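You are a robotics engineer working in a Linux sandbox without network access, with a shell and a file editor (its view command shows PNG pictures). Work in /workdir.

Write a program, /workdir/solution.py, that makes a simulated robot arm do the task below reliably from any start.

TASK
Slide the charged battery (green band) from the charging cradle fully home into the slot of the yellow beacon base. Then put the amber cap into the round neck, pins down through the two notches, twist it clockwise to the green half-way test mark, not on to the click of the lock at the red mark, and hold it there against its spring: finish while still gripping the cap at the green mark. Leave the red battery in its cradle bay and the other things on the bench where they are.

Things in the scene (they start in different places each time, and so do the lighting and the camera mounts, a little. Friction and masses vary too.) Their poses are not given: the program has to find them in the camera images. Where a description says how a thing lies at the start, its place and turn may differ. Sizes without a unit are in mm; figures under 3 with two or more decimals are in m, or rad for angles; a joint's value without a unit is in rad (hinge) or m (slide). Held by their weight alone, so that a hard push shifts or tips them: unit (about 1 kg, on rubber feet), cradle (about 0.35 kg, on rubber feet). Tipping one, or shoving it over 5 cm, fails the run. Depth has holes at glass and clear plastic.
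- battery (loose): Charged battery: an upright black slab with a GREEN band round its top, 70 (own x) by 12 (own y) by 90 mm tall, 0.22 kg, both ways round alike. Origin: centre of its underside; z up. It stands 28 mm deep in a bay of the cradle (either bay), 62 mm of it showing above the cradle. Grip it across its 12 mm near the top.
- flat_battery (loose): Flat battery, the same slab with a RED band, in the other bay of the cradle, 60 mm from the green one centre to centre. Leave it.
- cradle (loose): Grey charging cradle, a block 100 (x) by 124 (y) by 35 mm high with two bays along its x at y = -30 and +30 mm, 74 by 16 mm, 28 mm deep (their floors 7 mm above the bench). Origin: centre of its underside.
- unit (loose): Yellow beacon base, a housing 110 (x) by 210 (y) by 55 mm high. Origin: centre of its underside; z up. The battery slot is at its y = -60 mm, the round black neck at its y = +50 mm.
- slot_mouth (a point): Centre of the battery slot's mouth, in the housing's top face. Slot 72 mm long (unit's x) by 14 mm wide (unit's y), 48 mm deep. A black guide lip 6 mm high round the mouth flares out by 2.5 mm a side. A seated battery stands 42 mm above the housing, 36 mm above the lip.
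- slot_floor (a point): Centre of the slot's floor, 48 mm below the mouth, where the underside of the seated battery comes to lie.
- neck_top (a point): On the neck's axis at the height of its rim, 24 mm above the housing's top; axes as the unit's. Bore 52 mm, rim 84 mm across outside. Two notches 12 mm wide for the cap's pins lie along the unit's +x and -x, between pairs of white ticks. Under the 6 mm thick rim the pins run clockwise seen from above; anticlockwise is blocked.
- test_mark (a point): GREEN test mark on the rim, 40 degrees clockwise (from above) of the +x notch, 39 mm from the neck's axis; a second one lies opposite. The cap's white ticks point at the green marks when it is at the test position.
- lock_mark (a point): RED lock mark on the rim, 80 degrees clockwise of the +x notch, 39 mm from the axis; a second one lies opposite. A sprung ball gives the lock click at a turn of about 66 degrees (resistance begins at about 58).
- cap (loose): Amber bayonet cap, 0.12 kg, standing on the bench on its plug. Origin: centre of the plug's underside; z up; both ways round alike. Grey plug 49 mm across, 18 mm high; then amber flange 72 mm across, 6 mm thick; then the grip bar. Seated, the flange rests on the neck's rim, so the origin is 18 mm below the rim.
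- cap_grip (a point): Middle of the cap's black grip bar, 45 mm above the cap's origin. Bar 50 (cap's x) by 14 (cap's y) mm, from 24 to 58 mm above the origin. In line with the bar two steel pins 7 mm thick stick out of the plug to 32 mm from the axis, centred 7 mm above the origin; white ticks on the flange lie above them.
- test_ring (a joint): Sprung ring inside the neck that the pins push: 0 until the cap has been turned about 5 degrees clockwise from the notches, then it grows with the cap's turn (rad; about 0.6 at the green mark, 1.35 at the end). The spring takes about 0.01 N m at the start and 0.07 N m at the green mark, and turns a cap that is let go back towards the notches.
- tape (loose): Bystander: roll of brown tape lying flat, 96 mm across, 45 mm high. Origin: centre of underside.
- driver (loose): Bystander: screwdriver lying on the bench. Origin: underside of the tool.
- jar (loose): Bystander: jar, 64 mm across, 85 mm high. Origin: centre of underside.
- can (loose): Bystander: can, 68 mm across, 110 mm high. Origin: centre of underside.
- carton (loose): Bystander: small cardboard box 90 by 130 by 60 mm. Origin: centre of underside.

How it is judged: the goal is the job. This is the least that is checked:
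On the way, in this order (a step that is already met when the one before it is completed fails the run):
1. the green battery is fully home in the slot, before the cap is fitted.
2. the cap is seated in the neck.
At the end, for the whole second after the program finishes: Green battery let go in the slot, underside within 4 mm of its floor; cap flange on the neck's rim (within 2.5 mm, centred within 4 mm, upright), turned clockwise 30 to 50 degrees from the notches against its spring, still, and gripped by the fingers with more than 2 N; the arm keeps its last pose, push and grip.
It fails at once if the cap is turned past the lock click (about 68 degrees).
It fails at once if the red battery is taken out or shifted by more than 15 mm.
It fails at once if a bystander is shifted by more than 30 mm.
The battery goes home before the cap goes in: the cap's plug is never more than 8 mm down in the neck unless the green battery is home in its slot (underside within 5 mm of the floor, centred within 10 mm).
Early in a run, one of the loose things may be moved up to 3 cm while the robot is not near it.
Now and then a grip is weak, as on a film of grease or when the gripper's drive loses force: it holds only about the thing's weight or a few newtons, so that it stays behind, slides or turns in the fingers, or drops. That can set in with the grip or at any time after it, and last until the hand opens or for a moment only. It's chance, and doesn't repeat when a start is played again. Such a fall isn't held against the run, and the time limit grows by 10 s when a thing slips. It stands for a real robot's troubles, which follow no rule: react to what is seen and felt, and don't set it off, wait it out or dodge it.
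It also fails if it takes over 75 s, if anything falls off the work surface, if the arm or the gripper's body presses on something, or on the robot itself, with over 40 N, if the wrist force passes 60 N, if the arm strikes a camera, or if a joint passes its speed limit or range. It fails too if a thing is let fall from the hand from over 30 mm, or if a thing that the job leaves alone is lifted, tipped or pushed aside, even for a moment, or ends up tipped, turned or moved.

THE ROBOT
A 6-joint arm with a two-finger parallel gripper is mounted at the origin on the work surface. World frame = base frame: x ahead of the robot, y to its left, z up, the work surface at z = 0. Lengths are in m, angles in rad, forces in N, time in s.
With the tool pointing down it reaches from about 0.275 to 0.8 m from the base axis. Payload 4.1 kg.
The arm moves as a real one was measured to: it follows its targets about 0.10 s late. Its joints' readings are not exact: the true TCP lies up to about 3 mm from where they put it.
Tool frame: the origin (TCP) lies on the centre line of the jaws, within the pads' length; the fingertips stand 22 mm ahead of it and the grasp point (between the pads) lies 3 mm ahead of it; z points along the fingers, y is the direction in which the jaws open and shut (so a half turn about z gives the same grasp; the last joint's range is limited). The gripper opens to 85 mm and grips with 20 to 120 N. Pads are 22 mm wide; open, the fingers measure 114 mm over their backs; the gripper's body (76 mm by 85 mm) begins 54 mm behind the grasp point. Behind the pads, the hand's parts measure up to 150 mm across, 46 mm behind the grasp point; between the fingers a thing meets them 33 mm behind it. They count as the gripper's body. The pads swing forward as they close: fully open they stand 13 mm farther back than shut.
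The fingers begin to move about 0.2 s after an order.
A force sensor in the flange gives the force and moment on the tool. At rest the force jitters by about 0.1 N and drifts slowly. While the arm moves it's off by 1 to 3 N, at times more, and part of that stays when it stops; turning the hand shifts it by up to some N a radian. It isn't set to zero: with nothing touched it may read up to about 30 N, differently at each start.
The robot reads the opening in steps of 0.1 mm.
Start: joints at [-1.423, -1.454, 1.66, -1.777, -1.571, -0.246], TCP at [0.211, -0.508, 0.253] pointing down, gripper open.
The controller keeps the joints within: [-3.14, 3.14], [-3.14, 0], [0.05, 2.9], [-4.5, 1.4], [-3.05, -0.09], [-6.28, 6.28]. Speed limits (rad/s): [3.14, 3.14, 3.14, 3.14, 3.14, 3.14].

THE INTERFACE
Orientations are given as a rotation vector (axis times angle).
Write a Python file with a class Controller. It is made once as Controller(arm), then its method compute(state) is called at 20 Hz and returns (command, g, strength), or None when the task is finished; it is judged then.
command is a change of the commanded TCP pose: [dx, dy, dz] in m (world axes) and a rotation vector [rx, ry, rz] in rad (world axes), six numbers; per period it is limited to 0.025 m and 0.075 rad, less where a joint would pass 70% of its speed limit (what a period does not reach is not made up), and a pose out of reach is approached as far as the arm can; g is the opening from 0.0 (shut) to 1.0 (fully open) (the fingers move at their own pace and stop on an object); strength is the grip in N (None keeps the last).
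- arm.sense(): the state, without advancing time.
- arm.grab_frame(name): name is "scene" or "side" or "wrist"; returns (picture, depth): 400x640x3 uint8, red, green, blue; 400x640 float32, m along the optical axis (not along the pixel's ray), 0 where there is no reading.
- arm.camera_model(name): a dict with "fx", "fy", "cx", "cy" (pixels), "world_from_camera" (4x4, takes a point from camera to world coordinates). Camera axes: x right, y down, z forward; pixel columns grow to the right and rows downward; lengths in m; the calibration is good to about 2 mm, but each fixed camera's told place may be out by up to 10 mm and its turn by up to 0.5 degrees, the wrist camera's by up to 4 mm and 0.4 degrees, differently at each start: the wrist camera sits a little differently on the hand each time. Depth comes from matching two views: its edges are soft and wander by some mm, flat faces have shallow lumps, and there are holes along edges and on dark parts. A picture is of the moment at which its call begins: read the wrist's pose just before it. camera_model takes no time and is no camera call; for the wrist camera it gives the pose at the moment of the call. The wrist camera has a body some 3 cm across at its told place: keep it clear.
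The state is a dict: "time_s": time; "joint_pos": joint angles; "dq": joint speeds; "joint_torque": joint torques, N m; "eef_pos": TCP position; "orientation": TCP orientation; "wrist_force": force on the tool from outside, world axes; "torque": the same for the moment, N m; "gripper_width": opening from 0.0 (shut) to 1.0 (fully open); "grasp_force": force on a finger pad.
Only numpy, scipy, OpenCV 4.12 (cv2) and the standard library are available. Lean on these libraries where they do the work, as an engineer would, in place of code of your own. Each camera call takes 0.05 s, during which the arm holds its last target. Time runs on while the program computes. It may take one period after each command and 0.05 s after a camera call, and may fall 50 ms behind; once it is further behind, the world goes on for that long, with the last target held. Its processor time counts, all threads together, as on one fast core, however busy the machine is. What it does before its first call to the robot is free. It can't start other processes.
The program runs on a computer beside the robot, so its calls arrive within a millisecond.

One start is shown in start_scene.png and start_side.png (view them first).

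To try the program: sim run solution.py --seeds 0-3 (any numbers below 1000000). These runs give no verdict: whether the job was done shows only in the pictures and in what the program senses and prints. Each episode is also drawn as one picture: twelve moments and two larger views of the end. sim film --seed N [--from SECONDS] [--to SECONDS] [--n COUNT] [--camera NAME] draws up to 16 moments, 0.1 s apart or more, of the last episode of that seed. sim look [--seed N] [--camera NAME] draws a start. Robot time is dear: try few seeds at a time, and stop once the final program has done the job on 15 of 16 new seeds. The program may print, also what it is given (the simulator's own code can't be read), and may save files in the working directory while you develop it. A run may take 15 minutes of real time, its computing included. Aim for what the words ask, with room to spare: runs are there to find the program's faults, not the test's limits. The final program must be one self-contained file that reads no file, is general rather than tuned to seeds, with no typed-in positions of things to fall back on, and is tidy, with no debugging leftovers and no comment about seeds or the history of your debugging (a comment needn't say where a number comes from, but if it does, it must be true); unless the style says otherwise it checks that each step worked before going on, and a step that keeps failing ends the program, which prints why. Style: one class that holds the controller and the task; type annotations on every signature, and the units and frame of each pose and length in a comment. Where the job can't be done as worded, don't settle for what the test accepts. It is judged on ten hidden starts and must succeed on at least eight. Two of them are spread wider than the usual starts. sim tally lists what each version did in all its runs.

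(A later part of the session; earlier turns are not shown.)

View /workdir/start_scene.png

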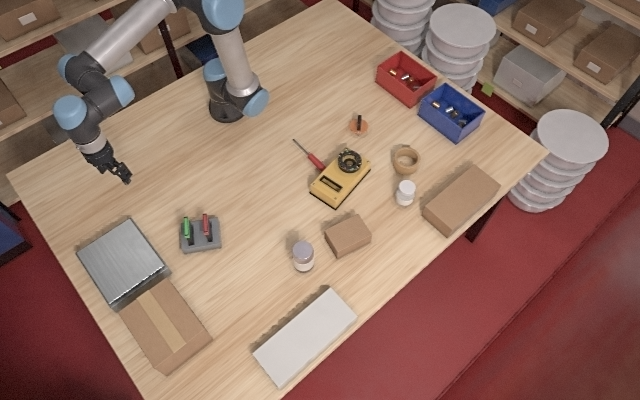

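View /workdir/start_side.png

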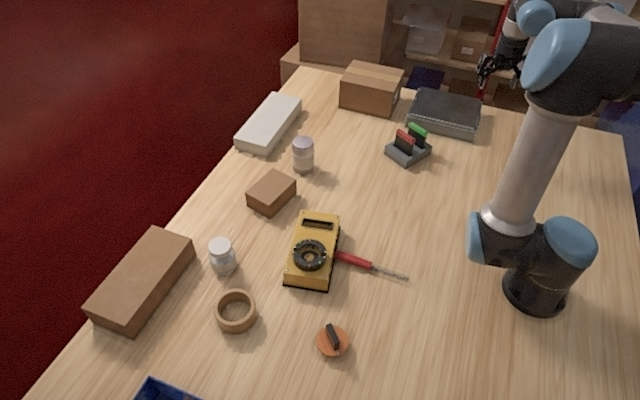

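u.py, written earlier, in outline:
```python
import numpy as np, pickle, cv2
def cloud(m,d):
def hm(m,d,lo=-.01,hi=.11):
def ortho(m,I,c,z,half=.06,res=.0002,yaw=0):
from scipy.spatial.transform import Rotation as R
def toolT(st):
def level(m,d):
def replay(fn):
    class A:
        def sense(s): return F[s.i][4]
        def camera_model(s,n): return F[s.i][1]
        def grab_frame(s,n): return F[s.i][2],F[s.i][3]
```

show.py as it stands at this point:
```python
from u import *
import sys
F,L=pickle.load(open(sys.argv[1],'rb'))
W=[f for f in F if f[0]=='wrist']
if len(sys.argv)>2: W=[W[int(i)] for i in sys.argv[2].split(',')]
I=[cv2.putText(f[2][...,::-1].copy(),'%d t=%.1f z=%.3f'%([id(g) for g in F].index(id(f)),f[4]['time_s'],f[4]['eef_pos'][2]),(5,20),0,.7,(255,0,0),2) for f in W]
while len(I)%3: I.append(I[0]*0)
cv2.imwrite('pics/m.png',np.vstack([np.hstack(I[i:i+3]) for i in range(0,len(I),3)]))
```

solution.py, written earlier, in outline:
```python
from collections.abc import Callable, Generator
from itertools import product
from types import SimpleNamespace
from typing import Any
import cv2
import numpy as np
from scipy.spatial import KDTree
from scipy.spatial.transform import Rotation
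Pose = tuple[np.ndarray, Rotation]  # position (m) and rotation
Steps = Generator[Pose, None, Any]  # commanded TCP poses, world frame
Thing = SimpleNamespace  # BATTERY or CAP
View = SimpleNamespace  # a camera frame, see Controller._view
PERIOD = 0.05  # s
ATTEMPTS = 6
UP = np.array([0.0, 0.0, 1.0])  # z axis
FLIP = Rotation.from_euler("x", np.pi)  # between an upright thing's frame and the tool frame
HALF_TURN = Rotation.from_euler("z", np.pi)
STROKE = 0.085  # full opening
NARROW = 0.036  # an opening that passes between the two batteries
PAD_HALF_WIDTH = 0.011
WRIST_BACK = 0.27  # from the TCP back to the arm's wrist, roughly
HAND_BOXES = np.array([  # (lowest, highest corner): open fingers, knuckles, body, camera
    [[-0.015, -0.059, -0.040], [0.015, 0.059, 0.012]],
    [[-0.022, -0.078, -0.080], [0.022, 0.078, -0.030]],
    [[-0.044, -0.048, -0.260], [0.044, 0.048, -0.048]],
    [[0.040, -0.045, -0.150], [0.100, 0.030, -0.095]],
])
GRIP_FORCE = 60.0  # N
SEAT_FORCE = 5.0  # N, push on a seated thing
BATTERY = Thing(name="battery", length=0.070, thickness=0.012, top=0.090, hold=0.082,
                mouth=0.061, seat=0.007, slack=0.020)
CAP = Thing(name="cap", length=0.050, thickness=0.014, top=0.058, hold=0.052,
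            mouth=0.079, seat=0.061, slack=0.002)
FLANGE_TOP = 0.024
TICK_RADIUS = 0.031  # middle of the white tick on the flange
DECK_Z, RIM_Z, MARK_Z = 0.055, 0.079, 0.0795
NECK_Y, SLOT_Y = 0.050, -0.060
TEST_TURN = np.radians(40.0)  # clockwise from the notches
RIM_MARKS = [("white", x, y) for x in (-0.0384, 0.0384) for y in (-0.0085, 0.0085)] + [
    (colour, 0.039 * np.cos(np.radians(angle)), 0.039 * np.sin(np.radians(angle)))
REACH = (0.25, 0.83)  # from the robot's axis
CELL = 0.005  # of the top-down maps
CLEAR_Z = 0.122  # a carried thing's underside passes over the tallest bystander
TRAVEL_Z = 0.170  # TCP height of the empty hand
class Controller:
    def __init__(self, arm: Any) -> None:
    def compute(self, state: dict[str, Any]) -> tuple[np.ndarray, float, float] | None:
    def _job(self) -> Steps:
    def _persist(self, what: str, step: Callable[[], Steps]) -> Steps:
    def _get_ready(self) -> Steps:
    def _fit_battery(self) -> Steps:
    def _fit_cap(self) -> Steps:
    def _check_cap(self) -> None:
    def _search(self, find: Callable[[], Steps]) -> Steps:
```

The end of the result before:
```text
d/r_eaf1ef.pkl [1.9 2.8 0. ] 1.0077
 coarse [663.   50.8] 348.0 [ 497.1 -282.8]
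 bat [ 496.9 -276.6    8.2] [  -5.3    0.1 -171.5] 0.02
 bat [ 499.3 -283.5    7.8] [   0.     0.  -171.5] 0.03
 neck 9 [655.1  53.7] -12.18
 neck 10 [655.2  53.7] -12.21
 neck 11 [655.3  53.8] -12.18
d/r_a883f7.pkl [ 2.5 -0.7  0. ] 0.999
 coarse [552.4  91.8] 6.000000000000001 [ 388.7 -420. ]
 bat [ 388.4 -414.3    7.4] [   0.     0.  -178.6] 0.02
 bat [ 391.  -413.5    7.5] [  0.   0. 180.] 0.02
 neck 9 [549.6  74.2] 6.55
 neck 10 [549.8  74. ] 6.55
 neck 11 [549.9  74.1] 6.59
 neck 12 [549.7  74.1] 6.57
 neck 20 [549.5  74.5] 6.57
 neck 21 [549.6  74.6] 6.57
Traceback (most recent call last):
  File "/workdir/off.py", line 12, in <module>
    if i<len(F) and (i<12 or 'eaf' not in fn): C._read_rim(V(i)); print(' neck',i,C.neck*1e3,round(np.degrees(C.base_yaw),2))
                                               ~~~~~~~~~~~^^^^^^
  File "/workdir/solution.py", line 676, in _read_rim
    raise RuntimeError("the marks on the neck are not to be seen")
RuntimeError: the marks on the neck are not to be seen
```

```bash
cd /workdir; wc solution.py; python3 - <<'E'
from u import *
from solution import *
C,V,F,L=replay('d/r_a883f7.pkl'); print(len(F))
for i in (21,22,len(F)-1):
  v=V(i);rz=R.from_euler('z',6.57,True); c=np.array([.5496,.0745]);print(i,F[i][4]['time_s'])
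  for k,x,y in RIM_MARKS:
    g=rz.apply([x,y,0])+[*c,MARK_Z]; s=C._mark(v,k,g,rz,.007); print(k,None if s is None else (s-g)*1e3)
E
```

```text
  871  5618 47009 solution.py
23
21 24.8167
white None
white None
white [-0.4425  0.6172  0.    ]
white [0.1129 0.0634 0.    ]
green [ 0.0099 -0.1058  0.    ]
green None
red [-0.2659  0.384  -0.    ]
red [-0.0876 -0.0662  0.    ]
22 26.9667
white None
white None
white [0.0885 0.0706 0.    ]
white [0.0821 0.097  0.    ]
green [-0.0295 -0.0237  0.    ]
green None
red [-0.1836  0.107   0.    ]
red None
22 26.9667
white None
white None
white [0.0885 0.0706 0.    ]
white [0.0821 0.097  0.    ]
green [-0.0295 -0.0237  0.    ]
green None
red [-0.1836  0.107   0.    ]
red None
```

```bash
cd /workdir; python3 - <<'E'
from u import *
from solution import *
C,V,F,L=replay('d/r_a883f7.pkl'); print(len(F))
C.neck=np.array([.5496,.0746]);C.base_yaw=np.radians(6.57)
m=C._mark
def mk(v,k,g,r,h):
    s=m(v,k,g,r,h); print(h,k,g*1e3,None if s is None else (s-g)*1e3); return s
C._mark=mk
C._read_rim(V(22))
E
python3 show.py d/r_a883f7.pkl 15,16
```

```text
23
0.007 white [512.4247  61.7622  79.5   ] [-4.1301 -7.369   0.    ]
0.007 white [510.4796  78.6506  79.5   ] None
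0.007 white [588.7204  70.5494  79.5   ] [ 0.084  -0.0154  0.    ]
0.007 white [586.7753  87.4378  79.5   ] [ 0.0825 -0.0088 -0.    ]
0.007 green [582.1478  53.1142  79.5   ] [-0.0299 -0.1249  0.    ]
0.007 green [517.0522  96.0858  79.5   ] None
0.007 red [560.7223  37.2196  79.5   ] [-0.1828  0.0033  0.    ]
0.007 red [538.4777 111.9804  79.5   ] None
0.005 white [513.8269  56.7584  79.5   ] None
0.005 white [510.7583  73.4791  79.5   ] None
0.005 white [589.3654  70.6211  79.5   ] [-0.5577 -0.0875  0.    ]
0.005 white [586.2968  87.3419  79.5   ] [0.5537 0.0895 0.    ]
0.005 green [583.9719  52.7859  79.5   ] [-1.8474  0.1996  0.    ]
0.005 green [516.1518  91.3144  79.5   ] None
0.005 red [563.6556  35.4959  79.5   ] [-3.1054  1.7449  0.    ]
0.005 red [536.4681 108.6043  79.5   ] None
0.0045 white [513.8249  56.7594  79.5   ] [-1.9816 -3.6241  0.    ]
0.0045 white [510.7563  73.4801  79.5   ] None
0.0045 white [589.3634  70.6221  79.5   ] [-0.5463 -0.0901  0.    ]
0.0045 white [586.2948  87.3429  79.5   ] [0.5572 0.0928 0.    ]
0.0045 green [583.9699  52.7869  79.5   ] [-1.8364  0.1941  0.    ]
0.0045 green [516.1498  91.3153  79.5   ] None
0.0045 red [563.6536  35.4969  79.5   ] [-3.0049  1.7551  0.    ]
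0.0045 red [536.4661 108.6053  79.5   ] None
Traceback (most recent call last):
  File "<stdin>", line 9, in <module>
  File "/workdir/solution.py", line 676, in _read_rim
    raise RuntimeError("the marks on the neck are not to be seen")
RuntimeError: the marks on the neck are not to be seen
```

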